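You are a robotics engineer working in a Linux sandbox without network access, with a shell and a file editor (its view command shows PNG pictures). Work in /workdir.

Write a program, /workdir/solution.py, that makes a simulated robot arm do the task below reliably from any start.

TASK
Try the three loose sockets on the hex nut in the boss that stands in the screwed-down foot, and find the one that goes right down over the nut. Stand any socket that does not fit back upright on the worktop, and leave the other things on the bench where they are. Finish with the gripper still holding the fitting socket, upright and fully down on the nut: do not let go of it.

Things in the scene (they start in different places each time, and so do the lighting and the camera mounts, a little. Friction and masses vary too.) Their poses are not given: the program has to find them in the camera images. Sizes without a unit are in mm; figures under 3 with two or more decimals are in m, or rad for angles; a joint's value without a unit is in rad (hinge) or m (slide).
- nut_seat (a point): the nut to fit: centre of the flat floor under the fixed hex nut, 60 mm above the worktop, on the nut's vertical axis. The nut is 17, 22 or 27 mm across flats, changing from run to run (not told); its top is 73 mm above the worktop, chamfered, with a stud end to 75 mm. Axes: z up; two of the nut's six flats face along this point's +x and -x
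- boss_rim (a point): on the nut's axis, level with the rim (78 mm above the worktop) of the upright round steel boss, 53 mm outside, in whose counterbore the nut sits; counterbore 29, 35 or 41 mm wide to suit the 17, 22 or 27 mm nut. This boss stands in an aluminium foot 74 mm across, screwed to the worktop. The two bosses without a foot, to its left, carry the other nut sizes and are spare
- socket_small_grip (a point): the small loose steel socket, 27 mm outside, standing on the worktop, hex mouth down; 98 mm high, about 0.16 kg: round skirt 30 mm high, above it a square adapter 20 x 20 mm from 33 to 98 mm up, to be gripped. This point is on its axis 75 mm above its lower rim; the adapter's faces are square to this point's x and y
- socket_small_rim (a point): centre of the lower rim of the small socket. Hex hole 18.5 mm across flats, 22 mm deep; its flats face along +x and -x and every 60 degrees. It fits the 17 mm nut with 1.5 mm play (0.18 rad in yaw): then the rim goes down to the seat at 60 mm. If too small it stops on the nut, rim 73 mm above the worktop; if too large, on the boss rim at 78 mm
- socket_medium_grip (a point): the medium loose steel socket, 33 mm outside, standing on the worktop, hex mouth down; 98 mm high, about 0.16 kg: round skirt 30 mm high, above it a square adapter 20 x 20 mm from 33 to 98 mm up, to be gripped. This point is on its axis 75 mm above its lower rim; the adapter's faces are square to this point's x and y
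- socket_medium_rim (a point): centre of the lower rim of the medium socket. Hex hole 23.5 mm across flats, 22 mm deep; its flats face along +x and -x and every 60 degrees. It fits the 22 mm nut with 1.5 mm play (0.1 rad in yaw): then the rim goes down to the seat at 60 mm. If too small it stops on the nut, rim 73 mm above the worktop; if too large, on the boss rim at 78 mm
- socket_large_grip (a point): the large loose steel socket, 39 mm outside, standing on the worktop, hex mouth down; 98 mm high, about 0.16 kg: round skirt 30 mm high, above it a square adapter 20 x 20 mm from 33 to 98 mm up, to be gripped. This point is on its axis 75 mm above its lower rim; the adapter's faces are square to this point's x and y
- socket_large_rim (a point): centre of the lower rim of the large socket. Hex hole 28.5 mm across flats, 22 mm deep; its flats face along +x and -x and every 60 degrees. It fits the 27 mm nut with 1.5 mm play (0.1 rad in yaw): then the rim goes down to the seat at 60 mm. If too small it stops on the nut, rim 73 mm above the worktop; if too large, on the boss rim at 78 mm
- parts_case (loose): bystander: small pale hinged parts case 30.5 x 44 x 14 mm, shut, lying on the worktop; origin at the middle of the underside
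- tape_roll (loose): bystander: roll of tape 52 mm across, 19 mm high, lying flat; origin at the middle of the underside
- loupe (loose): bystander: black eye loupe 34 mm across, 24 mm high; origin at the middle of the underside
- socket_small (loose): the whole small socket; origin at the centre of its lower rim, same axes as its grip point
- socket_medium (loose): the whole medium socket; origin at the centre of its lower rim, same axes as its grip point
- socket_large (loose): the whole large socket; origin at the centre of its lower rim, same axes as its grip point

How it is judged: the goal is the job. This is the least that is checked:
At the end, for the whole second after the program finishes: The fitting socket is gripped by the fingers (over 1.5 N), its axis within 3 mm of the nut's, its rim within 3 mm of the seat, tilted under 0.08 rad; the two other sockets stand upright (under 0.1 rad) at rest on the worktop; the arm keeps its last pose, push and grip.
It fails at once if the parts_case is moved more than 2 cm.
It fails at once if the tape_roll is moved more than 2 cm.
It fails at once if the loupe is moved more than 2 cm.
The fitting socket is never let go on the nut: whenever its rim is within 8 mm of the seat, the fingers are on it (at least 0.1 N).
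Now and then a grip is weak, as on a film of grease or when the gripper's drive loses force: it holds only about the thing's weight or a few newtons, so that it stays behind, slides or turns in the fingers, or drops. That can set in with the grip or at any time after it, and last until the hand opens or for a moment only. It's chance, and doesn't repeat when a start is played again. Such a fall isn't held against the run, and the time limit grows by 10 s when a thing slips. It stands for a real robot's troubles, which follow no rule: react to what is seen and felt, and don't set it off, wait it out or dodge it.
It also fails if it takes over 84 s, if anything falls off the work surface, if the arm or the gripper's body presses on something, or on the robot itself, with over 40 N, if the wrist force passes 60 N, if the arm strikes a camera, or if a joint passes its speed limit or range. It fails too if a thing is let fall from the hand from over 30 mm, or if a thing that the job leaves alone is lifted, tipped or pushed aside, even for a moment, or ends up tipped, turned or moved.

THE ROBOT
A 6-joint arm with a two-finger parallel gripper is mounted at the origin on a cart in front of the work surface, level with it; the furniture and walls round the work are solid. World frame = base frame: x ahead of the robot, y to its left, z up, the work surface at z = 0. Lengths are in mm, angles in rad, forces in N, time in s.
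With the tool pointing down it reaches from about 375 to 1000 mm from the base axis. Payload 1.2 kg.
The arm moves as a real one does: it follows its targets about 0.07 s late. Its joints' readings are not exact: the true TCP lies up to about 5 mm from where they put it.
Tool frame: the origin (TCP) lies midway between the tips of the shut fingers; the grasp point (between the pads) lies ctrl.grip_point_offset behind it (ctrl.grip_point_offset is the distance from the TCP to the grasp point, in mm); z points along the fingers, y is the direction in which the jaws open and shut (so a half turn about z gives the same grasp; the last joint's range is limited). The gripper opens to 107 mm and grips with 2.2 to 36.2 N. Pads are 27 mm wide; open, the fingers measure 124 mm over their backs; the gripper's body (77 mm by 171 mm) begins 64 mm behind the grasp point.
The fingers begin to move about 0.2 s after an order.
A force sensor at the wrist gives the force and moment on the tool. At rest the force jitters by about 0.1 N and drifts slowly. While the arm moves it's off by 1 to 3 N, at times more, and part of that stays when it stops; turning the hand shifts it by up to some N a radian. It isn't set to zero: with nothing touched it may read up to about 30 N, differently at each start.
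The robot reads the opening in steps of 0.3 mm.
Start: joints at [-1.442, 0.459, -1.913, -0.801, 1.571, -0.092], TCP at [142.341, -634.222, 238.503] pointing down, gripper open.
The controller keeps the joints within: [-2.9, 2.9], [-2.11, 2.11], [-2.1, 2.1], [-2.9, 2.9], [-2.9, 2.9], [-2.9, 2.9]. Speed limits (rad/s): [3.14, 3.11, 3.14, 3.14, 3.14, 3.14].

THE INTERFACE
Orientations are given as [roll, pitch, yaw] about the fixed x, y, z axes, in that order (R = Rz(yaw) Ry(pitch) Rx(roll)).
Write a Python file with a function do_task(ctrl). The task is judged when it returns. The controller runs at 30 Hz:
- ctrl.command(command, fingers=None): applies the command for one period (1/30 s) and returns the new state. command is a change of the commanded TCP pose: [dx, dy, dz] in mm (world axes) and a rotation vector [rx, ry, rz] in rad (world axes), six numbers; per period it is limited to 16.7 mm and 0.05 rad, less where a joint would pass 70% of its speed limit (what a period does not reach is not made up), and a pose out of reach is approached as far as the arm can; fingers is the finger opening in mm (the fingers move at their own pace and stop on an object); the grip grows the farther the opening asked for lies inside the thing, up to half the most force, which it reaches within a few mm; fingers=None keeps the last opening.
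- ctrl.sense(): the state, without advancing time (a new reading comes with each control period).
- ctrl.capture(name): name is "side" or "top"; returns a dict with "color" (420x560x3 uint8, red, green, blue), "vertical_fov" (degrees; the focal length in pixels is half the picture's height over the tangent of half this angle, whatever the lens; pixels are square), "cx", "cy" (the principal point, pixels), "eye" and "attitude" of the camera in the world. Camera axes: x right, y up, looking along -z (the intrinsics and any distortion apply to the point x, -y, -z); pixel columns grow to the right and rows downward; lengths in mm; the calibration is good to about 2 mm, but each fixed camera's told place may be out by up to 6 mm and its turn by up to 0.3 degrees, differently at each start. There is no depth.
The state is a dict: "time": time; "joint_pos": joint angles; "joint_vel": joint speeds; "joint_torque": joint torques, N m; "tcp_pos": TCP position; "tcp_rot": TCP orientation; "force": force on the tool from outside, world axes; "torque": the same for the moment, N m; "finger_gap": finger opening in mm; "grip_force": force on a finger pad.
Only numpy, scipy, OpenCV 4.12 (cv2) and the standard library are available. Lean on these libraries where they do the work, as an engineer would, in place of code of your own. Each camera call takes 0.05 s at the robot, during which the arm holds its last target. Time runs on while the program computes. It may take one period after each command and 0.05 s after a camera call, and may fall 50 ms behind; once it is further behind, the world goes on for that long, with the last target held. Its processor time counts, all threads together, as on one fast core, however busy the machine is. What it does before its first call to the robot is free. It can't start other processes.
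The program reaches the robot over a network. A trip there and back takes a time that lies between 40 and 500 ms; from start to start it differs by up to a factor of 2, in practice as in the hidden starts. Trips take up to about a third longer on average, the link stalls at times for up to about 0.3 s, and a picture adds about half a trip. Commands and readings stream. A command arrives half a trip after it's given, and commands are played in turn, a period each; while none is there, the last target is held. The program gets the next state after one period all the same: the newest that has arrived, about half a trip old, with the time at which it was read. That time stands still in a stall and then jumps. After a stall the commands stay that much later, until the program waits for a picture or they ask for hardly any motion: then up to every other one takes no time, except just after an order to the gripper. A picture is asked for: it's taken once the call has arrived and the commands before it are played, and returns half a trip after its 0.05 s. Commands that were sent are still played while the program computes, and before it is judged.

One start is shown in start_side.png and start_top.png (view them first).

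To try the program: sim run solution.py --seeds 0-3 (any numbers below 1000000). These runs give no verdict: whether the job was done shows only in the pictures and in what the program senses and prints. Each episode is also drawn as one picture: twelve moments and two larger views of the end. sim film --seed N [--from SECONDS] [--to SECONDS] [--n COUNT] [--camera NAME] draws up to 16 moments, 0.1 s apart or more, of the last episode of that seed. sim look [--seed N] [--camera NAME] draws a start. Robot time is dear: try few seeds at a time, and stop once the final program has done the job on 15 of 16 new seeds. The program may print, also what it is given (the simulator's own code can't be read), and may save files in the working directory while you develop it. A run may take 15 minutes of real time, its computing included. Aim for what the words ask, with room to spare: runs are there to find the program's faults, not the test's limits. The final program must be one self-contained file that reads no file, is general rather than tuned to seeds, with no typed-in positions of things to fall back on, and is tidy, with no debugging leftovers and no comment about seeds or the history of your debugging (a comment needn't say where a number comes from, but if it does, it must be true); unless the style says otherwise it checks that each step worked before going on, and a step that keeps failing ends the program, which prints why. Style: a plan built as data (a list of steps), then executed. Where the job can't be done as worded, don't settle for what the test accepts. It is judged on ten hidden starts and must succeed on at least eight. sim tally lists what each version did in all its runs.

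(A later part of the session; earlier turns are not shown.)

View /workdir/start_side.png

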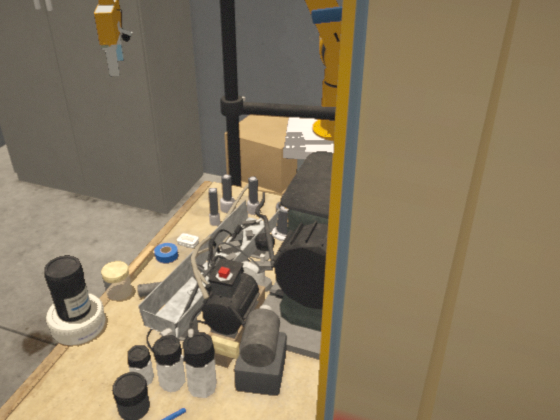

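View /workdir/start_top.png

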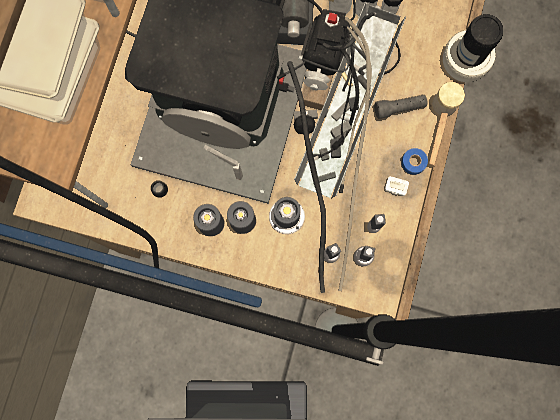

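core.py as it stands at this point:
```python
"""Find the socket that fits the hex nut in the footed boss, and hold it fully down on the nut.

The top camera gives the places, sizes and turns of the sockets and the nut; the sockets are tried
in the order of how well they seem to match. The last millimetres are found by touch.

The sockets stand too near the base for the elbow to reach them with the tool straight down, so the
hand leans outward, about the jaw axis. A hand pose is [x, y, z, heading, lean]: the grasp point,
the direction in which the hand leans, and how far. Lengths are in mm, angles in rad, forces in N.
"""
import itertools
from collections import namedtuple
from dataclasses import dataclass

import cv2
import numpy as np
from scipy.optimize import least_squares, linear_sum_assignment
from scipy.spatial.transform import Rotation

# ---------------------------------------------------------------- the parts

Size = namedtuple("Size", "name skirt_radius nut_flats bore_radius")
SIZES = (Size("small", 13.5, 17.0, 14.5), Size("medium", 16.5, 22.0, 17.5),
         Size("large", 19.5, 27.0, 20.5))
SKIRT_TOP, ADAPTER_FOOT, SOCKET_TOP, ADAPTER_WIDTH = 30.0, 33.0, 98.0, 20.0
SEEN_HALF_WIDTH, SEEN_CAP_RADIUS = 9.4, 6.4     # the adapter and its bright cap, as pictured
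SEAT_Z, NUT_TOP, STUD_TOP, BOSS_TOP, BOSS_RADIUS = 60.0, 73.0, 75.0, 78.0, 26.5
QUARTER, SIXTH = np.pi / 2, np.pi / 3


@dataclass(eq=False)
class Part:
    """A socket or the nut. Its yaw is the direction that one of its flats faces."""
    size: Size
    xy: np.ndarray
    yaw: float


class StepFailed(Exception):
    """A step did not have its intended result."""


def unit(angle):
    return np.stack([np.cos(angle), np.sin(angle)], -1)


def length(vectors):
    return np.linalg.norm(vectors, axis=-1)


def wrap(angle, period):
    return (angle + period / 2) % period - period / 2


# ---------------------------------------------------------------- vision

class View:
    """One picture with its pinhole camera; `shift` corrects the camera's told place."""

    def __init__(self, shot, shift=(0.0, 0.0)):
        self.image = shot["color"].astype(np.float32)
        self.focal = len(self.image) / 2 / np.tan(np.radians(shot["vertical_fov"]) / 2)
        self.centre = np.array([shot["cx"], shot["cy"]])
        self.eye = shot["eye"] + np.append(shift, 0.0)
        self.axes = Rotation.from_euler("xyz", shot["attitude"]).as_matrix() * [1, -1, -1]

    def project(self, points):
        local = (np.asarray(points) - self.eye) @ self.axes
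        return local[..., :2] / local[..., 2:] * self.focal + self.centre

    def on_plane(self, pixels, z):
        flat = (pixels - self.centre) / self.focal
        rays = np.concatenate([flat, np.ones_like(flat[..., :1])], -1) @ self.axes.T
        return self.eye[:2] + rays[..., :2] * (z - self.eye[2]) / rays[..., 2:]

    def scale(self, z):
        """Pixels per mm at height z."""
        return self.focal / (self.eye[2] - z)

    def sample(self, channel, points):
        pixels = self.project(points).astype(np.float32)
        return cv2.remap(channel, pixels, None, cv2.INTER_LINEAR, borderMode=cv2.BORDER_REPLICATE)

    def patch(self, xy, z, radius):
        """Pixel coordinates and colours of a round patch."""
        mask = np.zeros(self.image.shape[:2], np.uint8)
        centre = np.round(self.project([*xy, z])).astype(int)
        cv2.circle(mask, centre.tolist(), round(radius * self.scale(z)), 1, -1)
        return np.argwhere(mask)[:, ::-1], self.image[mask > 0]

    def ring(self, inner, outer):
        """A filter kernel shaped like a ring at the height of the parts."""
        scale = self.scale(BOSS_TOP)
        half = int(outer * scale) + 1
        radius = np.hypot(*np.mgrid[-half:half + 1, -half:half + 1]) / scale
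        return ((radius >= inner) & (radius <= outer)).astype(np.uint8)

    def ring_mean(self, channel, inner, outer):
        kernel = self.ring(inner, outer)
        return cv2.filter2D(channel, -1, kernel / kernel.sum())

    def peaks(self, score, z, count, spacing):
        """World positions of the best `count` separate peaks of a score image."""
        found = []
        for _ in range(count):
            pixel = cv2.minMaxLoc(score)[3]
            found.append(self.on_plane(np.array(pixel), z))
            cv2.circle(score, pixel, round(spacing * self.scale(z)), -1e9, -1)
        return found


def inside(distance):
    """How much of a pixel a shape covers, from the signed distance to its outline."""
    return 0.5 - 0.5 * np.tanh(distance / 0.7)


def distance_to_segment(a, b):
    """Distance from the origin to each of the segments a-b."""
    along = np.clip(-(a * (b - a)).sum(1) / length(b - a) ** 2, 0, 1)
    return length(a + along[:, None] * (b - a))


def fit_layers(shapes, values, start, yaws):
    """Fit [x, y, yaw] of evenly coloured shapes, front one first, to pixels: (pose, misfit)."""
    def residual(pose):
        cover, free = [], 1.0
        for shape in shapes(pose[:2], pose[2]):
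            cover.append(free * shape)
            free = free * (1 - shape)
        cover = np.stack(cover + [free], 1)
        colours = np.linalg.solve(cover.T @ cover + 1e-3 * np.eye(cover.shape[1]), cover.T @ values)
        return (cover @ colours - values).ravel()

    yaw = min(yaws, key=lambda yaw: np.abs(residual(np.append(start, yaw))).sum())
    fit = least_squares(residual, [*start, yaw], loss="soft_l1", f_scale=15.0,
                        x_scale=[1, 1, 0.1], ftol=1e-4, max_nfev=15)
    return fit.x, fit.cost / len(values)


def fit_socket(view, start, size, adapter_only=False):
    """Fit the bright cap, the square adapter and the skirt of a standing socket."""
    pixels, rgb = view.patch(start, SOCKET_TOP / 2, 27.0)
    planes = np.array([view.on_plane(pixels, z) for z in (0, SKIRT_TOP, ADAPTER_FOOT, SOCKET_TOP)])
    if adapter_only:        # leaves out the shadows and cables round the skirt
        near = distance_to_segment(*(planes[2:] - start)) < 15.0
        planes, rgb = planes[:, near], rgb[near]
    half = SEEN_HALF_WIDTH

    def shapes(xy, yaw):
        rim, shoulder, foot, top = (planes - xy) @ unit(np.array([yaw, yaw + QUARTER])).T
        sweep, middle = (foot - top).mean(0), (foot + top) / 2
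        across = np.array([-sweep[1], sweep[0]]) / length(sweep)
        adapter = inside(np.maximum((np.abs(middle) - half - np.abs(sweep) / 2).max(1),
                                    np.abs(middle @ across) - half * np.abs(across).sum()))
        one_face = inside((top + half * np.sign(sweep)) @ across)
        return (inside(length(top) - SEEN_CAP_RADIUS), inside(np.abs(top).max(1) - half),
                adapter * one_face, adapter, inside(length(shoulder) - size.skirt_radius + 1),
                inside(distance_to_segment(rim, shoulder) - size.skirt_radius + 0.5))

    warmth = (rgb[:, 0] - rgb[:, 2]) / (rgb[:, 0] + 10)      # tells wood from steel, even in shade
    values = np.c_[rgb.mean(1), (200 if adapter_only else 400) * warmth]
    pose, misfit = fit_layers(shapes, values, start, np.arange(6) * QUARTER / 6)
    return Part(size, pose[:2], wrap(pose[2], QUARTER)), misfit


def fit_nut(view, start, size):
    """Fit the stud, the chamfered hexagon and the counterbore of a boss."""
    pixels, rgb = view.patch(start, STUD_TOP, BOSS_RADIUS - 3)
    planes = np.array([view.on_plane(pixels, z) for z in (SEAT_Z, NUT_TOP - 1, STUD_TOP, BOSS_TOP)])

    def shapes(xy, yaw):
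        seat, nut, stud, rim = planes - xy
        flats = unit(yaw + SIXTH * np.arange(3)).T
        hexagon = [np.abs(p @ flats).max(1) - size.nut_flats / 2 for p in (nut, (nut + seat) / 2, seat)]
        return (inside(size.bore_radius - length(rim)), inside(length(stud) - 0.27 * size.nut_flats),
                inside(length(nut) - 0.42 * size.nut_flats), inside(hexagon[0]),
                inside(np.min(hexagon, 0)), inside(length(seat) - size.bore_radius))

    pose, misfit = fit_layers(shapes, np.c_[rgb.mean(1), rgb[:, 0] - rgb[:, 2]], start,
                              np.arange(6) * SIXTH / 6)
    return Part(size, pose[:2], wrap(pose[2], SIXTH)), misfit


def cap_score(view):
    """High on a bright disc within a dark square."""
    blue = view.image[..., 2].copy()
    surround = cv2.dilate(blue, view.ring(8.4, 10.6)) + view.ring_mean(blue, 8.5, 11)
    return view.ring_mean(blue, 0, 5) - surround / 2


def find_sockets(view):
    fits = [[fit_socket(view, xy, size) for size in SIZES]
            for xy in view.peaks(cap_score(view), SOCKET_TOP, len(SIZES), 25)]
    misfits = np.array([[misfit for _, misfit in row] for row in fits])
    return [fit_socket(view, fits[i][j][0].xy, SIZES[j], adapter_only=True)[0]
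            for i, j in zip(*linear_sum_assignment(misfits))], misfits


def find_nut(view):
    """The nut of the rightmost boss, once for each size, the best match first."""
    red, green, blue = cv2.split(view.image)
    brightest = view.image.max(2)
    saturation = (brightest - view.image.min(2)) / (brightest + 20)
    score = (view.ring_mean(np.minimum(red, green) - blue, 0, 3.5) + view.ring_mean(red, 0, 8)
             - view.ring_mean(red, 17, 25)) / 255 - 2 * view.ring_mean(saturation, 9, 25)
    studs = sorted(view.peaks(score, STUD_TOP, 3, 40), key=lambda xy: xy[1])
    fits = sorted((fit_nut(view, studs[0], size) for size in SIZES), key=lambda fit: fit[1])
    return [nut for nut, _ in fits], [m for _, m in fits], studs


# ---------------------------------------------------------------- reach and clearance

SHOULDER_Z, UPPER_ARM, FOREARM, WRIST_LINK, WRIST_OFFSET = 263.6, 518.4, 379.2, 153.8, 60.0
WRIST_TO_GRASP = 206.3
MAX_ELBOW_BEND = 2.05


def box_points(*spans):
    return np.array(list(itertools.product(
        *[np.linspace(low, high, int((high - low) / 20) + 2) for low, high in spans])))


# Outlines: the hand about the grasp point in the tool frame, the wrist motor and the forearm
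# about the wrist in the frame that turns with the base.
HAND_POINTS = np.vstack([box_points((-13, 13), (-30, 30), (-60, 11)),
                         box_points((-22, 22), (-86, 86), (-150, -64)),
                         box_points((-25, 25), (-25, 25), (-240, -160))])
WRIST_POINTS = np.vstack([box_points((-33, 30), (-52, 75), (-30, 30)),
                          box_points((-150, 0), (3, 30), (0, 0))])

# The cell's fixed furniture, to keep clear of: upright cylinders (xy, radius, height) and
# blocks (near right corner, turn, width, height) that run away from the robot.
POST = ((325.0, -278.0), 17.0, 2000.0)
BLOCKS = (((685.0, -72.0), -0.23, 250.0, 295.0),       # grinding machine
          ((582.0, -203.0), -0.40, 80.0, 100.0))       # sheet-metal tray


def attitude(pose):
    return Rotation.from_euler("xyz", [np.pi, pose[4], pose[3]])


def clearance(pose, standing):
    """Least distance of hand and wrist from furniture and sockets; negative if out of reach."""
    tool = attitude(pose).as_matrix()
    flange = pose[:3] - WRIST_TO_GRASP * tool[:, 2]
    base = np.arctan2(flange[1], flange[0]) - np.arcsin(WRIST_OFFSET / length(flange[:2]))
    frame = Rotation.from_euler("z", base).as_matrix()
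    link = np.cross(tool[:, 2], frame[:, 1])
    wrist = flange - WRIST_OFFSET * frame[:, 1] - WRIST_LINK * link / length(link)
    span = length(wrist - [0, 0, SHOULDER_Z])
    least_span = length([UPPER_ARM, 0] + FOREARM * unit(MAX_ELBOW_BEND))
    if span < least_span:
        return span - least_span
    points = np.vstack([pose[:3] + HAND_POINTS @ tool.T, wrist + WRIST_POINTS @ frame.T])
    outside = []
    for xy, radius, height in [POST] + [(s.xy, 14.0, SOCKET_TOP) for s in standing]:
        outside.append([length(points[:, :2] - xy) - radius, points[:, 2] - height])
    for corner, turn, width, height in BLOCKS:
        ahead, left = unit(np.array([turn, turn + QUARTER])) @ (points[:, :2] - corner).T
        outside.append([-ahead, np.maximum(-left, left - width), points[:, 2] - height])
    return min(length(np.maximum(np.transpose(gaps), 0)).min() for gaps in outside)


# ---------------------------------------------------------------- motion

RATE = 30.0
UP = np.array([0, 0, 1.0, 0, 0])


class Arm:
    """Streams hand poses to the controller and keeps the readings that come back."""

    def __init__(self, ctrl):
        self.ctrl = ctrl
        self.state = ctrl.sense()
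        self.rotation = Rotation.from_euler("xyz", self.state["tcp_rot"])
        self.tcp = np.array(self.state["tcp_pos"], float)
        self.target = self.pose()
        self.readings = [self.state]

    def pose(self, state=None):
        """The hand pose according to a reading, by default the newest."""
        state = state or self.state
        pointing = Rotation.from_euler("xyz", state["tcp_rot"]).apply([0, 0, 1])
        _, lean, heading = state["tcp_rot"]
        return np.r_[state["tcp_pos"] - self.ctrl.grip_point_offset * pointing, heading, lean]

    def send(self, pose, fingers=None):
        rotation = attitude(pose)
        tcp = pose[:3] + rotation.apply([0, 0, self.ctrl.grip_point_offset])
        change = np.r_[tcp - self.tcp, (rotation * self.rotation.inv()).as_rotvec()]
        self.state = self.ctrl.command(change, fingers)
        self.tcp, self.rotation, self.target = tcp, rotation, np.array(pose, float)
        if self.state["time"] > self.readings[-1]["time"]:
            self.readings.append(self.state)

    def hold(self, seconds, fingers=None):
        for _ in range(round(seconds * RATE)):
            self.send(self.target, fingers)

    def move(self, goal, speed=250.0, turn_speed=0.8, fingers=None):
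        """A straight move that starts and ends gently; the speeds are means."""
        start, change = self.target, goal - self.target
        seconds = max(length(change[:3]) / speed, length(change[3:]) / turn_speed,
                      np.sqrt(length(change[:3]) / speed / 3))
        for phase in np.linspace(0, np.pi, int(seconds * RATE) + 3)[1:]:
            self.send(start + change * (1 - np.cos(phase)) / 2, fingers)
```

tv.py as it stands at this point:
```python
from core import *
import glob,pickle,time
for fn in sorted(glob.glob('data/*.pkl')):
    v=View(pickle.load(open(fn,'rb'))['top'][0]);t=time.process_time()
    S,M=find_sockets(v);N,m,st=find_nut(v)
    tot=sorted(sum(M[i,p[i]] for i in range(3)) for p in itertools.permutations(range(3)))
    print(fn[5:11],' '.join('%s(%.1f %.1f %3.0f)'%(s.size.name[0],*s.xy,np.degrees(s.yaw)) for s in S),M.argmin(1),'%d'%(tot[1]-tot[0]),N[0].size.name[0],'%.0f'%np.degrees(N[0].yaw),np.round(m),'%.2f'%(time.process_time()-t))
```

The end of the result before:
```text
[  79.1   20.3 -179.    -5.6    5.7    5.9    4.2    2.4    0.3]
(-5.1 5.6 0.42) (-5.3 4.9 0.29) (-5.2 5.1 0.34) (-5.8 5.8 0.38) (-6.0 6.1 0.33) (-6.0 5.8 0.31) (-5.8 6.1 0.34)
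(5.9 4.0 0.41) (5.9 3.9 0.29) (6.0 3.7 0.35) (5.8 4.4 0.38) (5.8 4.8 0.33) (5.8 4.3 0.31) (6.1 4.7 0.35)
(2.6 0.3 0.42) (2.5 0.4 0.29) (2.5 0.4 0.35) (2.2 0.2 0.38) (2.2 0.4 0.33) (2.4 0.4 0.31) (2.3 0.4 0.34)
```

```bash
cd /workdir; python3 - <<'E'
s=open('core.py').read()
s=s.replace("(-150, -64)","(-168, -64)")
s=s.replace('''# ---------------------------------------------------------------- reach''','''def camera_shift(view, state):
    """The shift that makes the camera agree with the arm, from the gripper's white back plate."""
    half_length, half_width, behind_tcp = 79.3, 20.3, 179.0
    ends, side = np.linspace(-14, 14, 10), np.linspace(45, 75, 10)

    def outline(grow):
        edge = [(x, sign * (half_length + grow)) for x in ends for sign in (-1, 1)]
        edge += [(-half_width - grow, sign * y) for y in side for sign in (-1, 1)]
        return np.c_[edge, np.full(len(edge), -behind_tcp)]

    local = np.vstack([outline(grow) for grow in (-2, -1, 1, 2)])
    points = state["tcp_pos"] + Rotation.from_euler("xyz", state["tcp_rot"]).apply(local)
    whiteness = np.clip(view.image[..., 2] / (view.image[..., 0] + 1), 0.35, 0.9)
    whiteness = cv2.GaussianBlur(whiteness, (0, 0), 0.6)
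    shift = np.zeros(3)
    for reach, step in ((22.0, 1.0), (1.2, 0.1)):
        steps = np.arange(-reach, reach + step / 2, step)
        shifts = shift + list(itertools.product(steps, steps, [0.0]))
        within, beyond = np.split(view.sample(whiteness, points - shifts[:, None]), 2, axis=1)
        contrast = (within - beyond).mean(1)
        shift = shifts[contrast.argmax()]
    if contrast.max() < 0.22:
        raise StepFailed("the gripper's back plate is not to be seen")
    return shift[:2]


# ---------------------------------------------------------------- reach''')
open('core.py','w').write(s)
E
cat > plan.py <<'E'

def polar(az,r,z,h,l): return np.array([*(r*unit(az)),z,h,l])
SHOW=polar(-.36,570,200,-.4,.4)
def path_clear(a,b,standing): return min(clearance(a+(b-a)*t,standing) for t in np.linspace(0,1,9))
def choose(s,nut,others):
    opts=[]
    for h,l,z in itertools.product(s.yaw+QUARTER*np.arange(-1,2),np.arange(.35,.96,.05),(72,79,86)):
        g=np.array([*s.xy,z,h,l])
        if not -1.1<h<0.9: continue
        c=clearance(g,others)
        if c<0: continue
        opts.append((min(c,18)-5*l-.3*(z-72),c,g))
    res=[]
    for sc,c,g in sorted(opts,key=lambda o:-o[0])[:12]:
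        h0=wrap(g[3]+nut.yaw-s.yaw+.7,SIXTH)-.7
        for h in (h0-SIXTH,h0,h0+SIXTH):
            n=np.array([*nut.xy,g[2]+SEAT_Z,h,g[4]])
            cn=min(clearance(n+[0,0,0,d,0],others) for d in (-.15,.15))
            res.append((min(c,cn,18)-5*g[4]-.3*(g[2]-72)-abs(h-g[3]),c,cn,g,n))
    return max(res,key=lambda r:r[0])
E
cat core.py plan.py > cp.py; cat > tp.py <<'E'
from cp import *
import glob,pickle,time
for fn in sorted(glob.glob('data/*.pkl')):
    v=View(pickle.load(open(fn,'rb'))['top'][0]);S,M=find_sockets(v);N,m,st=find_nut(v);o=''
    for s in sorted(S,key=lambda s:s.xy[0]+s.xy[1]):
        oth=[k for k in S if k is not s];t=time.time();_,c,cn,g,n=choose(s,N[0],oth)
        o+='| z%d h%5.2f l%.2f hn%5.2f c%3d %3d p%3d %3d %3d %3d'%(*g[2:],n[3],c,cn,path_clear(SHOW,g+UP*(130-g[2]),S),path_clear(g,g+UP*108,oth),path_clear(g+UP*108,n+UP*48,oth),path_clear(n,n+UP*48,oth))
    print(o)
print(time.time()-t)
E
OMP_NUM_THREADS=1 python3 tp.py
```

```text
| z79 h 0.11 l0.50 hn-0.37 c 12  21 p 16  12  26  32| z72 h-0.54 l0.35 hn-0.37 c 24  37 p 17  24  32  36| z72 h 0.21 l0.60 hn-0.37 c 20  17 p 15  20  32  32
| z79 h-0.21 l0.45 hn-0.29 c 19  37 p 16  19  21  33| z72 h-0.46 l0.35 hn-0.29 c 27  44 p 17  27  41  44| z72 h-0.19 l0.45 hn-0.29 c 19  37 p 16  19  40  33
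| z79 h 0.27 l0.60 hn 0.07 c 11  10 p 15  11  35   8| z72 h-0.98 l0.35 hn-0.46 c 19  32 p 17  19  19  36| z72 h-0.28 l0.55 hn 0.07 c 17  18 p 15  17  39  16
| z72 h-0.59 l0.45 hn-0.09 c 11  43 p 16  11  19  43| z72 h-0.53 l0.35 hn-0.09 c 31  42 p 17  31  31  42| z72 h 0.46 l0.70 hn-0.09 c 11  29 p 15  11  21  21
| z86 h 0.27 l0.55 hn 0.72 c 13  23 p 15  13  32  24| z72 h-0.19 l0.35 hn-0.32 c 25  33 p 17  25  42  32| z72 h-0.01 l0.55 hn 0.72 c 17  17 p 15  17  39  19
| z79 h 0.21 l0.55 hn-0.21 c  8   9 p 15   8  22  11| z72 h 0.07 l0.35 hn-0.21 c 22  28 p 17  22  41  40| z72 h 0.45 l0.70 hn-1.26 c 10  30 p 15  10  53  36
| z72 h-0.41 l0.45 hn-0.24 c 13  15 p 16  13  17  25| z72 h 0.07 l0.35 hn-0.24 c 27  29 p 17  27  50  40| z79 h 0.01 l0.65 hn-1.29 c 17  24 p 15  17  44  42
| z72 h 0.16 l0.55 hn-0.18 c  7  29 p 15   7  26  20| z72 h-0.42 l0.35 hn-0.18 c 32  39 p 17  32  32  43| z72 h 0.32 l0.65 hn-0.18 c  5  18 p 15   5  13  12
| z79 h 0.35 l0.60 hn 0.75 c  8   8 p 15   8  27  20| z72 h-1.05 l0.80 hn-0.82 c 18  35 p 15  18  25  45| z72 h 0.34 l0.70 hn-1.35 c 10  16 p 15  10  38  38
| z79 h 0.48 l0.65 hn 0.04 c  3   5 p 15   3  20  16| z72 h-0.57 l0.35 hn 0.04 c 26  33 p 17  26  33  35| z79 h-0.60 l0.55 hn-1.00 c 15  35 p 15  15  20  38
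| z72 h-0.38 l0.50 hn-0.27 c 15  43 p 16  15  26  40| z72 h-0.43 l0.40 hn-0.27 c 29  50 p 16  29  34  50| z79 h 0.09 l0.60 hn-0.27 c 21  36 p 15  21  35  30
| z79 h 0.13 l0.50 hn-0.34 c 14  25 p 16  14  28  19| z72 h-0.45 l0.35 hn-0.34 c 26  34 p 17  26  43  39| z86 h-1.05 l0.65 hn-0.87 c 13  45 p 14  13  14  54
| z79 h-0.46 l0.60 hn-1.33 c 15  28 p 15  15  36  34| z72 h 0.32 l0.35 hn-0.28 c 22  17 p 17  22  39  28| z72 h 0.58 l0.85 hn-1.33 c 15  30 p 14  15  43  32
| z72 h-0.16 l0.55 hn-1.28 c 10  24 p 15  10  45  25| z72 h 0.10 l0.35 hn-0.23 c 22  15 p 17  22  37  26| z72 h 0.14 l0.60 hn-1.28 c 11  24 p 15  11  54  25
| z72 h-0.45 l0.50 hn-0.26 c 19  31 p 16  19  24  27| z72 h 0.22 l0.35 hn-0.26 c 24  43 p 17  24  38  44| z72 h 0.58 l0.85 hn-1.31 c 20  33 p 14  20  49  36
| z79 h-0.17 l0.45 hn-0.30 c 15  18 p 15  15  15  27| z72 h-0.53 l0.35 hn-0.30 c 26  31 p 17  26  37  42| z72 h 0.31 l0.80 hn-1.35 c 11  15 p 15  11  41  41
| z72 h-0.57 l0.45 hn-0.02 c 11  39 p 16  11  17  42| z72 h-1.07 l0.75 hn-0.55 c 13  12 p 10  13  13  29| z72 h 0.14 l0.60 hn-1.07 c 14  41 p 15  14  59  52
| z72 h-1.04 l0.45 hn-0.72 c  0  34 p  0   0   0  38| z72 h-0.40 l0.35 hn-0.20 c 28  36 p 17  28  38  40| z72 h-0.19 l0.50 hn-0.20 c 19  31 p 16  19  31  24
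| z86 h 0.21 l0.50 hn-0.32 c 16  22 p 16  16  28  27| z72 h-0.13 l0.35 hn-0.32 c 24  38 p 17  24  54  48| z72 h-0.56 l0.50 hn-0.32 c 16  22 p 16  16  26  27
| z86 h 0.15 l0.50 hn-0.32 c 16  21 p 16  16  25  16| z72 h-1.07 l0.75 hn-0.84 c 20  38 p 15  20  19  40| z79 h-0.55 l0.55 hn-0.32 c 12  14 p 15  12  20  15
| z72 h 0.41 l0.70 hn-0.27 c  3   4 p 15   3  21  21| z72 h-0.25 l0.35 hn-0.27 c 25  31 p 17  25  40  31| z72 h 0.23 l0.65 hn-1.32 c 11  21 p 15  11  45  22
| z72 h-0.07 l0.50 hn-0.32 c 16  15 p 16  16  14   6| z72 h-0.11 l0.35 hn-0.32 c 24  22 p 17  24  36  24| z72 h-0.30 l0.50 hn-0.32 c 16  15 p 16  16  14   6
| z79 h 0.10 l0.50 hn-0.04 c 11  34 p 16  11  20  42| z72 h-0.37 l0.35 hn-0.04 c 30  39 p 17  30  35  43| z72 h-0.08 l0.50 hn-0.04 c 14  34 p 16  14  47  42
| z72 h 0.22 l0.55 hn-0.11 c 15  28 p 15  15  22  32| z72 h-0.02 l0.35 hn-0.11 c 28  46 p 17  28  50  50| z72 h 0.51 l0.75 hn-0.11 c 18  20 p 15  18   9   9
0.034394025802612305
```

```bash
cd /workdir; cat > exp.py <<'E'

def enter(arm):
    arm.move(polar(-1.35,500,490,-1.35,0),speed=300)
    arm.move(polar(-1.35,300,560,-1.35,0))
    arm.move(polar(-0.33,300,560,-.33,0))
    arm.move(polar(-0.33,540,550,-.33,0))
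def creep(arm,d,dist,speed,thr,tag):
    arm.hold(.5);f0=np.mean([r['force'] for r in arm.readings[-5:]],0);t0=arm.state['time'];d=np.r_[d,0,0];p0=arm.target
    for i in range(int(dist/speed*30)):
        arm.send(arm.target+d*speed/30)
        if -(arm.state['force']-f0)@d[:3]>thr: break
    arm.hold(.4);MARK.append((tag,t0,arm.state['time'],d[:3]));print(tag,round(arm.state['time'],1),arm.pose().round(2),(arm.target-arm.pose()).round(2)[:3],(arm.state['force']-f0).round(1),arm.state['finger_gap'],round(arm.state['grip_force'],1))
MARK=[]
def do_task(ctrl):
    import pickle
    arm=Arm(ctrl); I=[]; shot=ctrl.capture('top')
    enter(arm);arm.move(SHOW,fingers=42);arm.hold(.3);c=ctrl.capture('top');arm.hold(.1);sh=camera_shift(View(c),arm.state)
    v=View(shot,sh);S,_=find_sockets(v);nut=find_nut(v)[0][0];s=[k for k in S if k.size==nut.size][0];oth=[k for k in S if k is not s]
    _,c,cn,g,n=choose(s,nut,oth);print(sh,s,nut,c,cn,g,n)
    arm.move(g+UP*(130-g[2]));arm.move(g,speed=80);arm.hold(.2);t0=arm.state['time'];arm.hold(1.2,0);MARK.append(('close',t0,arm.state['time'],np.array([0,0,-1])))
    I.append((arm.state,ctrl.capture('side'),ctrl.capture('top')))
    arm.move(g+UP*3);creep(arm,[0,0,-1],8,4,5,'table')
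    arm.move(g+UP*108);arm.move(n+UP*48)
    R=BOSS_RADIUS+s.size.skirt_radius
    for a in (np.pi*.97,np.pi*1.45):
        u=unit(a);p=n+np.r_[u*(R+4),0,0,0]
        arm.move(p+UP*26);arm.move(p+UP*12);creep(arm,[*-u,0],8,2.5,1.5,'side');print('   radial',(arm.pose()-n)[:2]@u-R);arm.move(p+UP*12);arm.move(p+UP*26)
    arm.move(n+UP*24);creep(arm,[0,0,-1],28,6,6,'in');print('rim',arm.pose()[2]-g[2])
    I.append((arm.state,ctrl.capture('side'),ctrl.capture('top')))
    pickle.dump((arm.readings,I),open('ex%d.pkl'%shot['eye'].sum(),'wb'));pickle.dump(MARK,open('mk%d.pkl'%shot['eye'].sum(),'wb'))
E
cat core.py plan.py exp.py > dev.py; sim run dev.py --seeds 2-4
```

```text
seed 2: ran (28.82 s, 0.35 s of it while the program computed)
  peaks (forces smoothed over 0.04 s; joint_speed as a share of its limit): {'wrist_N': 26.17, 'joint_speed': 0.42}
  printed:
    [-5.7 -4.6] Part(size=Size(name='large', skirt_radius=19.5, nut_flats=27.0, bore_radius=20.5), xy=array([ 529.4152319 , -292.41999679]), yaw=np.float64(-0.4558774782517727)) Part(size=Size(name='large', skirt_radius=19.5, nut_flats=27.0, bore_radius=20.5), xy=array([ 537.50407471, -149.93497778]), yaw=np.float64(-0.28830835255593257)) 27.86431804329048 44.0789209947163 [ 5.29415232e+02 -2.92419997e+02  7.20000000e+01 -4.55877478e-01
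      3.50000000e-01] [ 5.37504075e+02 -1.49934978e+02  1.32000000e+02 -2.88308353e-01
      3.50000000e-01]
    table 12.3 [ 5.3009e+02 -2.9322e+02  7.2580e+01 -4.6000e-01  3.5000e-01] [-0.67  0.8  -1.98] [-1.8  1.1 10.8] 19.98 18.1
    side 18.1 [ 5.0614e+02 -1.5009e+02  1.4860e+02 -2.9000e-01  3.5000e-01] [-10.45   4.11  -4.6 ] [ 0.4 -0.1 -2.9] 19.98 18.1
       radial -14.790023438796581
    side 23.1 [ 5.4011e+02 -1.9441e+02  1.4772e+02 -2.9000e-01  3.6000e-01] [-9.17  2.99 -3.72] [-0.1 -0.5  1.3] 19.98 18.1
       radial -2.480289204153273
    in 27.0 [ 5.4841e+02 -1.5357e+02  1.4888e+02 -2.9000e-01  3.5000e-01] [-10.9    3.63  -6.48] [-4.2  0.6 18.7] 19.98 18.1
    rim 76.87845091813395
seed 3: ran (29.68 s, 0.39 s of it while the program computed)
  peaks (forces smoothed over 0.04 s; joint_speed as a share of its limit): {'wrist_N': 21.91, 'joint_speed': 0.42}
  printed:
    [-2.1 -0.3] Part(size=Size(name='large', skirt_radius=19.5, nut_flats=27.0, bore_radius=20.5), xy=array([ 536.57447276, -303.53532987]), yaw=np.float64(-0.5324514887096514)) Part(size=Size(name='large', skirt_radius=19.5, nut_flats=27.0, bore_radius=20.5), xy=array([ 530.96393038, -154.28552358]), yaw=np.float64(-0.0895285824845013)) 30.263508530039097 42.2546504613797 [ 5.36574473e+02 -3.03535330e+02  7.20000000e+01 -5.32451489e-01
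      3.50000000e-01] [ 5.30963930e+02 -1.54285524e+02  1.32000000e+02 -8.95285825e-02
      3.50000000e-01]
    table 12.8 [ 5.3742e+02 -3.0447e+02  7.2560e+01 -5.3000e-01  3.4000e-01] [-0.84  0.94 -2.36] [-2.2  1.3 12.2] 19.98 18.1
    side 18.5 [ 5.0389e+02 -1.5456e+02  1.4958e+02 -9.0000e-02  3.6000e-01] [-14.74   4.23  -5.58] [  1.2   0.3 -10. ] 19.98 18.1
       radial -19.076414189735136
    side 23.6 [ 5.3919e+02 -2.0000e+02  1.4961e+02 -9.0000e-02  3.6000e-01] [-14.79   4.23  -5.61] [ 0.2 -0.1 -0.2] 19.98 18.1
       radial -2.1348529555814864
    in 27.6 [ 5.4729e+02 -1.5909e+02  1.4961e+02 -9.0000e-02  3.5000e-01] [-16.33   4.8   -8.01] [-3.2  1.2 15.8] 19.98 18.1
    rim 77.6078225620374
seed 4: stopped at 14.30 s: the arm or the gripper's body pressed on something with over 40 N (arm forearm on blue_arm c0) (14.3 s, 0.4 s of it while the program computed)
  peaks (forces smoothed over 0.04 s; joint_speed as a share of its limit): {'wrist_N': 10.18, 'joint_speed': 0.42}
  printed:
    [ 5.9 -6. ] Part(size=Size(name='small', skirt_radius=13.5, nut_flats=17.0, bore_radius=14.5), xy=array([ 478.20207024, -277.40933104]), yaw=np.float64(0.2748511150079991)) Part(size=Size(name='small', skirt_radius=13.5, nut_flats=17.0, bore_radius=14.5), xy=array([ 557.68682509, -141.55422354]), yaw=np.float64(-0.3234548006813439)) 12.936060137249829 27.334774277594367 [ 4.78202070e+02 -2.77409331e+02  7.90000000e+01  2.74851115e-01
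      5.00000000e-01] [ 5.57686825e+02 -1.41554224e+02  1.39000000e+02  7.23742751e-01
      5.00000000e-01]
    table 12.7 [ 4.7898e+02 -2.7841e+02  7.9660e+01  2.7000e-01  5.0000e-01] [-0.78  1.   -2.06] [-1.4  1.6 12.1] 19.98 18.1
seed 2 drawn, picture: /workdir/pics/film_37_2.png
seed 3 drawn, picture: /workdir/pics/film_37_3.png
seed 4 drawn, picture: /workdir/pics/film_37_4.png
3 run
```

```bash
cd /workdir; sim film --seed 4 --from 13.4 --to 14.3 --n 4 --camera side; cat > tb.py <<'E'
from core import *
import glob,pickle
a=np.array([478.2,-277.4,187,.275,.5]);b=np.array([557.7,-141.5,187,.724,.5])
for t in np.linspace(0,1,6):
    pose=a+(b-a)*t;tool=attitude(pose).as_matrix();fl=pose[:3]-WRIST_TO_GRASP*tool[:,2];base=np.arctan2(fl[1],fl[0])-np.arcsin(60/length(fl[:2]));F=Rotation.from_euler('z',base).as_matrix();l=np.cross(tool[:,2],F[:,1]);w=fl-60*F[:,1]-WRIST_LINK*l/length(l)
    wr,wz=w@F[:,0],w[2]-SHOULDER_Z;d=np.hypot(wr,wz);e=np.arctan2(wz,wr)+np.arccos((UPPER_ARM**2+d*d-FOREARM**2)/(2*UPPER_ARM*d))
    print('%.2f'%base,(w@F).round(),(unit(e)*UPPER_ARM+[0,SHOULDER_Z]).round(),'bar',(np.array([367,-78,451])@F).round())
E
python3 tb.py; ls -t pics | head -1
```

View /workdir/pics/film_37_4.png

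```text
picture: /workdir/pics/part_1_4.png
-0.51 [479.  -0. 424.] [244. 721.] bar [359. 110. 451.]
-0.45 [478.   0. 422.] [244. 721.] bar [365.  88. 451.]
-0.39 [478.  -0. 421.] [245. 720.] bar [369.  66. 451.]
-0.33 [479.  -0. 419.] [248. 719.] bar [373.  45. 451.]
-0.27 [483.  -0. 417.] [251. 717.] bar [374.  23. 451.]
-0.21 [487.  -0. 415.] [255. 715.] bar [375.   2. 451.]
part_1_4.png
```

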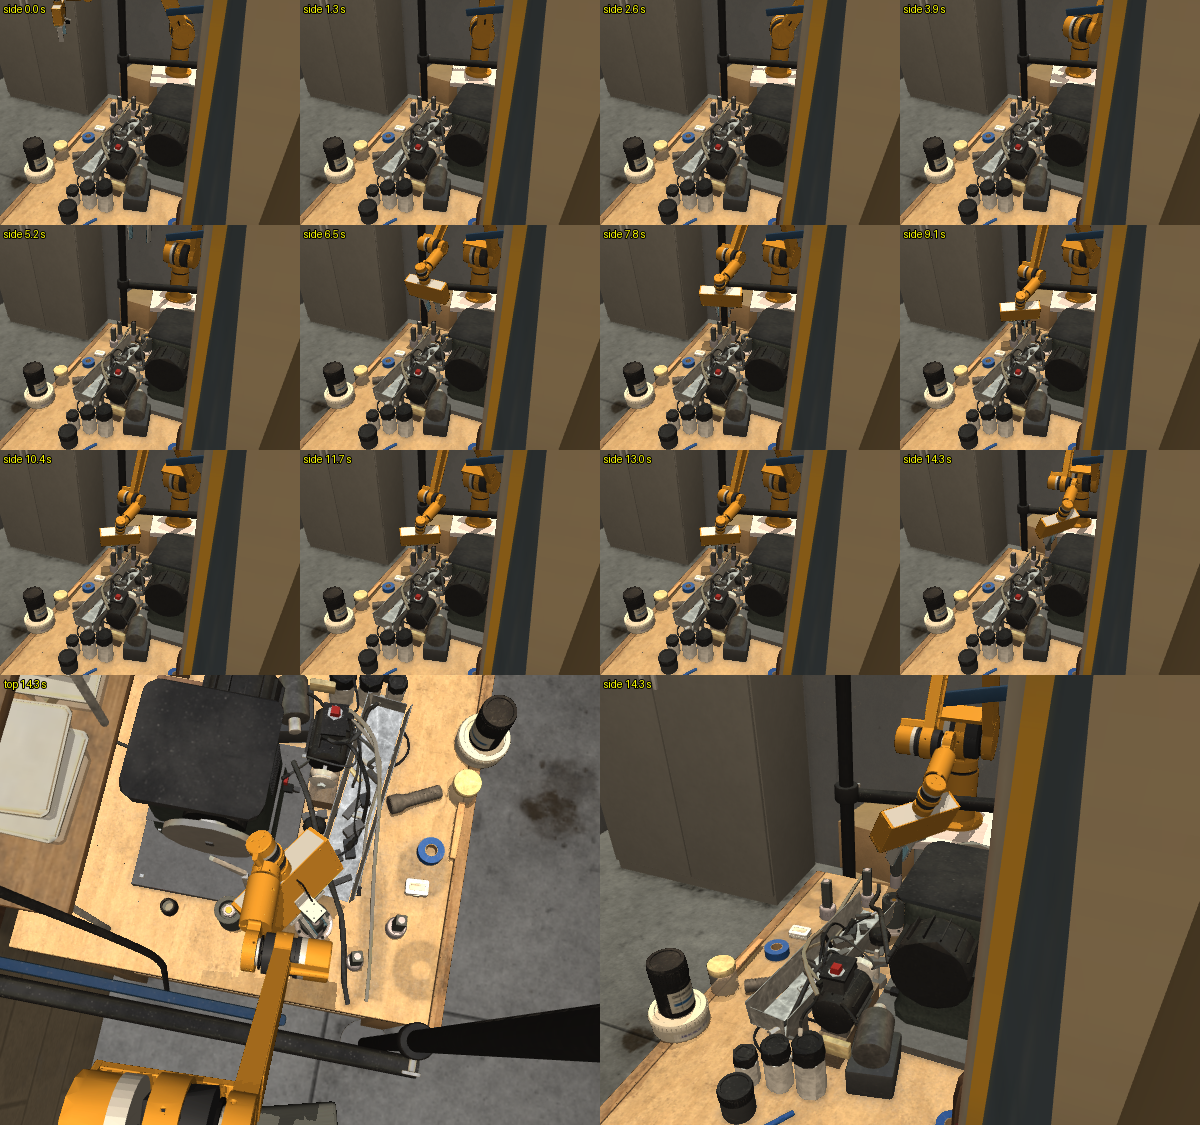

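```bash
cd /workdir; cat > lg.py <<'E'
import pickle,glob,numpy as np,sys
np.set_printoptions(suppress=True,linewidth=200)
f=sorted(glob.glob('ex*.pkl'))[0];L,I=pickle.load(open(f,'rb'));M=pickle.load(open(f.replace('ex','mk'),'rb'))
for tag,t0,t1,d in M:
    print(tag);R=[r for r in L if t0-.2<=r['time']<=t1]
    for r in R[::2 if tag in('table','close') else 6]: print('%.2f'%r['time'],(r['tcp_pos']-R[0]['tcp_pos']).round(2),(r['force']-R[0]['force']).round(2),(r['torque']-R[0]['torque']).round(3),'%.1f %.1f'%(r['finger_gap'],r['grip_force']))
print('all')
for r in L[::12]: print('%.2f'%r['time'],r['tcp_pos'].round(),(r['force']-L[0]['force']).round(1))
E
python3 lg.py
```

```text
close
8.27 [0. 0. 0.] [0. 0. 0.] [0. 0. 0.] 42.1 0.0
8.33 [ 0.04 -0.04 -5.1 ] [ 0.71 -0.03  0.71] [-0.012  0.01  -0.006] 42.1 0.0
8.38 [-0.01 -0.   -7.92] [ 0.79 -0.05  0.52] [-0.009  0.009  0.005] 42.1 0.0
8.43 [-0.07  0.02 -9.6 ] [ 1.11 -0.47  0.06] [-0.006  0.008  0.006] 42.1 0.0
8.52 [  0.05  -0.1  -10.01] [ 1.02 -0.4   0.67] [-0.003  0.011 -0.001] 42.1 0.0
8.60 [ 0.14 -0.27 -9.7 ] [ 0.99 -0.32  0.33] [-0.007  0.009 -0.001] 42.1 0.0
8.65 [ 0.15 -0.38 -9.49] [ 0.92 -0.4   0.59] [0.009 0.016 0.002] 42.1 0.0
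8.72 [ 0.19 -0.45 -9.27] [ 0.81 -0.27  0.36] [-0.001  0.011  0.014] 42.1 0.0
8.79 [ 0.19 -0.54 -9.16] [ 0.78 -0.29  0.74] [0.008 0.007 0.003] 42.1 0.0
8.85 [ 0.18 -0.56 -9.16] [ 0.77 -0.24  0.5 ] [ 0.006  0.018 -0.   ] 37.5 0.0
8.93 [ 0.17 -0.57 -9.17] [ 0.72 -0.28  0.46] [0.003 0.009 0.002] 24.3 0.0
8.99 [ 0.16 -0.54 -9.18] [ 0.74 -0.22 -0.86] [-0.052 -0.118  0.009] 20.0 18.0
9.06 [ 0.17 -0.55 -9.18] [ 0.72 -0.21 -0.56] [-0.039 -0.071  0.005] 20.0 18.0
9.12 [ 0.18 -0.55 -9.16] [ 0.92 -0.25 -0.71] [-0.034 -0.071  0.008] 20.0 18.0
9.19 [ 0.16 -0.56 -9.18] [ 0.84 -0.16 -0.58] [-0.041 -0.072 -0.   ] 20.0 18.0
9.25 [ 0.17 -0.56 -9.17] [ 0.84 -0.21 -0.69] [-0.022 -0.083 -0.001] 20.0 18.0
9.32 [ 0.17 -0.57 -9.18] [ 0.96 -0.27 -0.73] [-0.029 -0.074 -0.004] 20.0 18.0
9.40 [ 0.17 -0.58 -9.18] [ 0.77 -0.12 -0.65] [-0.018 -0.074  0.004] 20.0 18.0
9.46 [ 0.16 -0.57 -9.17] [ 0.76  0.02 -0.44] [-0.04  -0.064  0.002] 20.0 18.0
9.52 [ 0.16 -0.56 -9.17] [ 0.67 -0.1  -0.49] [-0.033 -0.072 -0.001] 20.0 18.0
9.58 [ 0.17 -0.55 -9.18] [ 0.91 -0.14 -0.67] [-0.028 -0.061  0.013] 20.0 18.0
table
10.65 [0. 0. 0.] [0. 0. 0.] [0. 0. 0.] 20.0 18.0
10.72 [-0.03  0.02 -0.01] [-0.04  0.24  0.11] [0.03  0.005 0.002] 20.0 18.0
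10.78 [-0.03  0.02  0.  ] [-0.11  0.18  0.26] [-0.002  0.003  0.004] 20.0 18.0
10.86 [-0.    0.02  0.01] [-0.24  0.12  0.41] [ 0.021 -0.004 -0.003] 20.0 18.0
10.93 [ 0.05 -0.01  0.02] [-0.01 -0.16  0.35] [ 0.011  0.015 -0.004] 20.0 18.0
10.99 [ 0.07 -0.04  0.04] [ 0.23 -0.11  0.16] [ 0.001 -0.004  0.004] 20.0 18.0
11.05 [ 0.04 -0.01 -0.01] [-0.02  0.07  0.32] [0.01  0.001 0.014] 20.0 18.0
11.12 [-0.01  0.03 -0.28] [-0.13  0.1   0.54] [ 0.016  0.006 -0.01 ] 20.0 18.0
11.17 [-0.05  0.06 -0.5 ] [-0.32  0.28  0.3 ] [ 0.004  0.001 -0.002] 20.0 18.0
11.26 [ 0.    0.   -1.06] [-0.1   0.11  0.42] [ 0.007  0.004 -0.003] 20.0 18.0
11.32 [ 0.04 -0.02 -1.4 ] [-0.48 -0.1   0.43] [ 0.004  0.015 -0.002] 20.0 18.0
11.43 [ 0.12 -0.09 -1.8 ] [-0.25  0.08  0.62] [ 0.008  0.002 -0.003] 20.0 18.0
11.48 [ 0.17 -0.12 -2.04] [-0.27 -0.01  0.49] [0.008 0.003 0.003] 20.0 18.0
11.54 [ 0.22 -0.15 -2.24] [-0.18 -0.27  0.5 ] [0.006 0.001 0.006] 20.0 18.0
11.62 [ 0.27 -0.2  -2.54] [0.09 0.12 0.12] [ 0.027 -0.009  0.007] 20.0 18.0
11.68 [ 0.22 -0.17 -2.81] [-0.39 -0.24  0.13] [ 0.003  0.017 -0.   ] 20.0 18.0
11.75 [ 0.13 -0.13 -3.13] [0.07 0.04 0.51] [-0.003  0.01  -0.004] 20.0 18.0
11.82 [ 0.13 -0.12 -3.37] [-0.41  0.32  3.95] [ 0.191  0.296 -0.012] 20.0 18.0
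11.88 [ 0.25 -0.21 -3.39] [-0.42  0.21  3.84] [ 0.174  0.31  -0.004] 20.0 18.1
11.96 [ 0.39 -0.31 -3.39] [-1.06  0.83  7.05] [ 0.343  0.588 -0.017] 20.0 18.1
12.02 [ 0.47 -0.36 -3.41] [-1.46  1.06  9.06] [ 0.474  0.817 -0.028] 20.0 18.1
12.09 [ 0.61 -0.46 -3.4 ] [-1.69  1.26 10.91] [ 0.579  0.998 -0.022] 20.0 18.1
12.16 [ 0.66 -0.51 -3.46] [-1.76  1.34 10.89] [ 0.592  1.007 -0.033] 20.0 18.1
12.21 [ 0.67 -0.51 -3.41] [-1.65  1.32 10.8 ] [ 0.598  0.992 -0.026] 20.0 18.1
12.29 [ 0.66 -0.53 -3.43] [-1.74  1.36 10.68] [ 0.604  1.    -0.028] 20.0 18.1
side
14.28 [0. 0. 0.] [0. 0. 0.] [0. 0. 0.] 20.0 18.1
14.48 [0.   0.01 0.02] [-0.06 -0.07 -1.21] [-0.052 -0.119  0.014] 20.0 18.1
14.67 [ 0.01 -0.    0.03] [ 0.26  0.11 -1.08] [-0.054 -0.12  -0.001] 20.0 18.1
14.88 [0.05 0.04 0.03] [-0.33 -0.36 -1.99] [-0.138 -0.07   0.015] 20.0 18.1
15.08 [0.12 0.04 0.08] [-0.38 -0.61 -4.53] [-0.261 -0.229  0.035] 20.0 18.1
15.29 [0.52 0.08 0.08] [-0.5  -0.18 -3.86] [-0.099 -0.171  0.017] 20.0 18.1
15.48 [1.02 0.09 0.09] [-0.3  -0.06 -3.5 ] [-0.09  -0.179  0.009] 20.0 18.1
15.68 [1.52 0.05 0.09] [-0.01  0.39 -3.81] [-0.065 -0.174  0.005] 20.0 18.1
15.88 [2.07 0.03 0.11] [-0.44  0.29 -3.9 ] [-0.057 -0.204  0.004] 20.0 18.1
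16.09 [ 2.6  -0.01  0.09] [-0.25  0.42 -3.7 ] [-0.028 -0.222 -0.001] 20.0 18.1
16.28 [ 3.11 -0.05  0.09] [ 0.32  0.02 -4.14] [-0.033 -0.236 -0.002] 20.0 18.1
16.47 [ 3.6  -0.09  0.11] [ 0.24 -0.27 -4.28] [-0.026 -0.263  0.001] 20.0 18.1
16.68 [ 4.16 -0.13  0.11] [ 0.06 -0.07 -4.56] [-0.024 -0.291  0.014] 20.0 18.1
16.98 [ 4.94 -0.2   0.13] [ 0.4  -0.21 -4.57] [-0.004 -0.328  0.002] 20.0 18.1
17.17 [ 5.15 -0.22  0.13] [ 0.08 -0.32 -4.69] [-0.028 -0.337  0.008] 20.0 18.1
17.43 [ 5.84 -0.28  0.14] [ 0.28 -0.1  -4.84] [-0.011 -0.353 -0.004] 20.0 18.1
17.62 [ 6.34 -0.34  0.15] [ 0.18 -0.39 -4.04] [ 0.013 -0.211  0.017] 20.0 18.1
17.82 [ 6.84 -0.37  0.15] [ 0.54  0.09 -4.69] [-0.008 -0.314  0.013] 20.0 18.1
18.01 [ 7.26 -0.42  0.15] [ 0.3  -0.2  -4.33] [ 0.012 -0.29   0.007] 20.0 18.1
side
19.32 [0. 0. 0.] [0. 0. 0.] [0. 0. 0.] 20.0 18.1
19.52 [-1.12  0.59 -4.78] [-0.18  0.21 -0.88] [0.015 0.047 0.012] 20.0 18.1
19.73 [-1.09  0.59 -4.68] [-0.44 -0.01 -0.73] [ 0.008  0.054 -0.011] 20.0 18.1
19.90 [-0.8   0.74 -4.27] [-0.66  0.39 -0.92] [0.009 0.04  0.002] 20.0 18.1
20.12 [-0.54  1.23 -4.07] [-0.32  0.26 -0.87] [ 0.024  0.051 -0.006] 20.0 18.1
20.32 [-0.32  1.72 -3.99] [-0.43  0.05 -0.88] [ 0.018  0.043 -0.   ] 20.0 18.1
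20.52 [-0.13  2.12 -3.93] [-0.67  0.02 -1.09] [ 0.008  0.047 -0.006] 20.0 18.1
20.72 [-0.09  2.63 -3.95] [-0.27  0.28 -1.07] [0.008 0.046 0.002] 20.0 18.1
20.93 [-0.15  3.21 -4.02] [-0.54  0.22 -0.72] [ 0.028  0.042 -0.007] 20.0 18.1
21.11 [-0.11  3.68 -4.04] [-0.49  0.49 -0.83] [ 0.015  0.044 -0.01 ] 20.0 18.1
21.32 [-0.04  4.25 -4.05] [-0.57  0.49 -0.72] [ 0.012  0.04  -0.018] 20.0 18.1
21.52 [ 0.03  4.76 -4.05] [-0.38  0.12 -0.94] [ 0.012  0.04  -0.006] 20.0 18.1
21.72 [ 0.11  5.24 -4.05] [-0.59 -0.14 -0.3 ] [0.012 0.045 0.004] 20.0 18.1
21.93 [ 0.17  5.76 -4.05] [-0.34 -0.05 -0.7 ] [ 0.02   0.053 -0.001] 20.0 18.1
22.12 [ 0.28  6.23 -4.05] [-0.2  -0.24 -0.61] [0.011 0.051 0.003] 20.0 18.1
22.31 [ 0.34  6.7  -4.05] [-0.24  0.14 -0.61] [ 0.022  0.057 -0.005] 20.0 18.1
22.52 [ 0.41  7.17 -4.05] [-0.29 -0.23 -0.83] [ 0.017  0.05  -0.003] 20.0 18.1
22.72 [ 0.49  7.66 -4.05] [-0.37 -0.04 -0.83] [0.026 0.057 0.007] 20.0 18.1
22.93 [ 0.57  8.16 -4.06] [-0.48 -0.24 -0.78] [-0.005  0.053  0.012] 20.0 18.1
23.12 [ 0.59  8.19 -4.03] [-0.58 -0.23 -0.34] [-0.031  0.047  0.019] 20.0 18.1
in
24.05 [0. 0. 0.] [0. 0. 0.] [0. 0. 0.] 20.0 18.1
24.24 [-0.36 -1.73  0.03] [ 0.1  -0.14  0.19] [-0.063  0.024  0.028] 20.0 18.1
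24.48 [-0.39 -2.02  0.04] [-0.14 -0.23  0.24] [-0.04   0.025  0.037] 20.0 18.1
24.69 [-0.19 -2.11 -0.82] [-0.07 -0.8  -0.11] [-0.036  0.012  0.03 ] 20.0 18.1
24.89 [-0.39 -2.03 -2.46] [ 0.2  -0.39  0.1 ] [-0.046  0.008  0.022] 20.0 18.1
25.18 [-0.36 -1.78 -4.24] [ 0.3 -0.  -0.3] [-0.051  0.012  0.023] 20.0 18.1
25.43 [-0.3  -1.7  -5.09] [-0.19 -0.13 -0.19] [-0.047  0.019  0.021] 20.0 18.1
25.62 [-0.37 -1.64 -6.44] [-0.38 -0.11  0.18] [-0.053  0.024  0.019] 20.0 18.1
25.82 [-0.37 -1.66 -7.57] [-0.09 -0.12 -0.1 ] [-0.047  0.012  0.03 ] 20.0 18.1
26.02 [-0.36 -1.66 -8.82] [-0.01 -0.18  0.3 ] [-0.061  0.008  0.031] 20.0 18.1
26.22 [-0.36 -1.67 -9.97] [-0.2  -0.25  0.07] [-0.049  0.02   0.017] 20.0 18.1
26.55 [  0.36  -1.95 -10.92] [-2.07 -0.06  9.58] [0.314 1.013 0.015] 20.0 18.1
26.75 [  0.94  -2.16 -10.98] [-3.01  0.03 15.21] [ 0.49   1.546 -0.006] 20.0 18.1
26.96 [  1.46  -2.34 -11.01] [-3.98  0.49 18.83] [0.585 1.899 0.023] 20.0 18.1
all
0.00 [ 142. -634.  238.] [0. 0. 0.]
0.66 [ 139. -620.  258.] [-0.1  0.9 -0.6]
1.06 [ 121. -539.  395.] [-0.9 -1.1  1. ]
1.46 [ 110. -487.  482.] [0.6 0.  0.2]
1.86 [  92. -409.  505.] [ 0.4 -1.1 -1.1]
2.26 [  67. -298.  547.] [-0.4  0.8  0.3]
2.66 [  91. -272.  548.] [-1.9  0.1 -1.5]
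3.05 [ 178. -193.  549.] [ 0.5 -2.1  0.7]
3.46 [ 266. -113.  548.] [0.1 1.8 0.5]
3.85 [ 295. -101.  550.] [-1.9  1.4  2.3]
4.26 [ 417. -144.  543.] [2.6 1.2 0.3]
4.65 [ 510. -176.  536.] [ 1.  -0.   0.5]
5.04 [ 513. -178.  497.] [-2.6  0.9 -0.1]
5.46 [ 520. -187.  356.] [-1.1 -0.2 -0.4]
5.86 [ 527. -196.  226.] [-0.6 -1.8 -0.5]
6.22 [ 529. -199.  189.] [ 0.2  0.8 -0.2]
7.30 [ 531. -209.  187.] [1. 2. 2.]
7.69 [ 524. -291.  117.] [-0.3 -0.6 -1.8]
8.09 [ 526. -291.   91.] [-0.3  1.2  1.8]
8.48 [ 526. -290.   61.] [ 0.7  0.6 -0.6]
8.88 [ 526. -291.   62.] [ 0.4  0.5 -0.4]
9.30 [ 526. -291.   62.] [ 0.3  0.7 -1.7]
10.29 [ 526. -291.   62.] [ 0.3  0.7 -1.8]
10.68 [ 526. -291.   65.] [ 0.2  0.8 -2.4]
11.09 [ 526. -291.   65.] [ 0.2  0.8 -2.1]
11.51 [ 526. -291.   63.] [ 0.1  0.6 -2. ]
11.93 [ 526. -291.   62.] [-0.4  1.3  3.3]
12.32 [ 527. -292.   62.] [-1.5  2.   8.5]
12.71 [ 523. -289.   83.] [ 0.3  0.  -2.4]
13.12 [ 526. -286.  171.] [ 0.5 -1.  -1.6]
13.51 [ 531. -170.  167.] [ 0.9  2.8 -1.8]
13.90 [ 495. -145.  151.] [-1.6  1.7 -1.6]
14.32 [ 495. -149.  138.] [-1.4  1.2 13.3]
14.72 [ 495. -149.  138.] [-1.3  1.  13.2]
15.12 [ 495. -149.  138.] [-2.   0.8 10.5]
15.52 [ 496. -148.  138.] [-1.9  1.1 10.9]
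15.91 [ 497. -149.  138.] [-1.7  1.6 10.6]
16.31 [ 498. -149.  138.] [-1.4  1.2 10.8]
16.73 [ 499. -149.  138.] [-1.4  0.9 10. ]
17.19 [ 500. -149.  138.] [-1.2  0.7  9.7]
17.66 [ 501. -149.  138.] [-1.2  0.8  9.7]
18.05 [ 502. -149.  138.] [-1.3  1.  10.6]
18.46 [ 497. -148.  138.] [0.9 1.4 7.4]
18.85 [ 514. -172.  153.] [ 1.6  2.4 -2.8]
19.38 [ 535. -201.  138.] [ 0.4  1.2 -3.8]
19.77 [ 535. -201.  136.] [ 0.3  0.9 -2.1]
20.19 [ 535. -200.  137.] [ 0.1  1.1 -2.5]
20.58 [ 536. -199.  137.] [ 0.1  0.9 -2.7]
20.98 [ 536. -198.  137.] [ 0.2  0.8 -2.4]
21.38 [ 536. -197.  137.] [ 0.   1.3 -2.4]
21.78 [ 536. -196.  137.] [ 0.   0.8 -2.1]
22.19 [ 536. -195.  137.] [ 0.1  0.8 -2.1]
22.59 [ 536. -194.  137.] [ 0.2  0.3 -2.3]
22.99 [ 536. -193.  137.] [ 0.1  0.5 -2.3]
23.38 [ 536. -194.  137.] [ 0.2  2.5 -1.8]
23.79 [ 537. -193.  153.] [ 0.4 -1.   0.5]
24.18 [ 543. -151.  149.] [ 0.5  1.1 -1.9]
24.61 [ 543. -152.  149.] [ 0.3  0.8 -2.1]
25.02 [ 543. -152.  146.] [ 0.2  1.1 -2.1]
25.56 [ 543. -152.  143.] [-0.1  0.6 -1.7]
25.96 [ 543. -152.  141.] [ 0.2  0.7 -1.8]
26.36 [ 543. -152.  138.] [-0.2  0.9 -1.2]
26.88 [ 545. -152.  138.] [-3.6  1.4 17.2]
```

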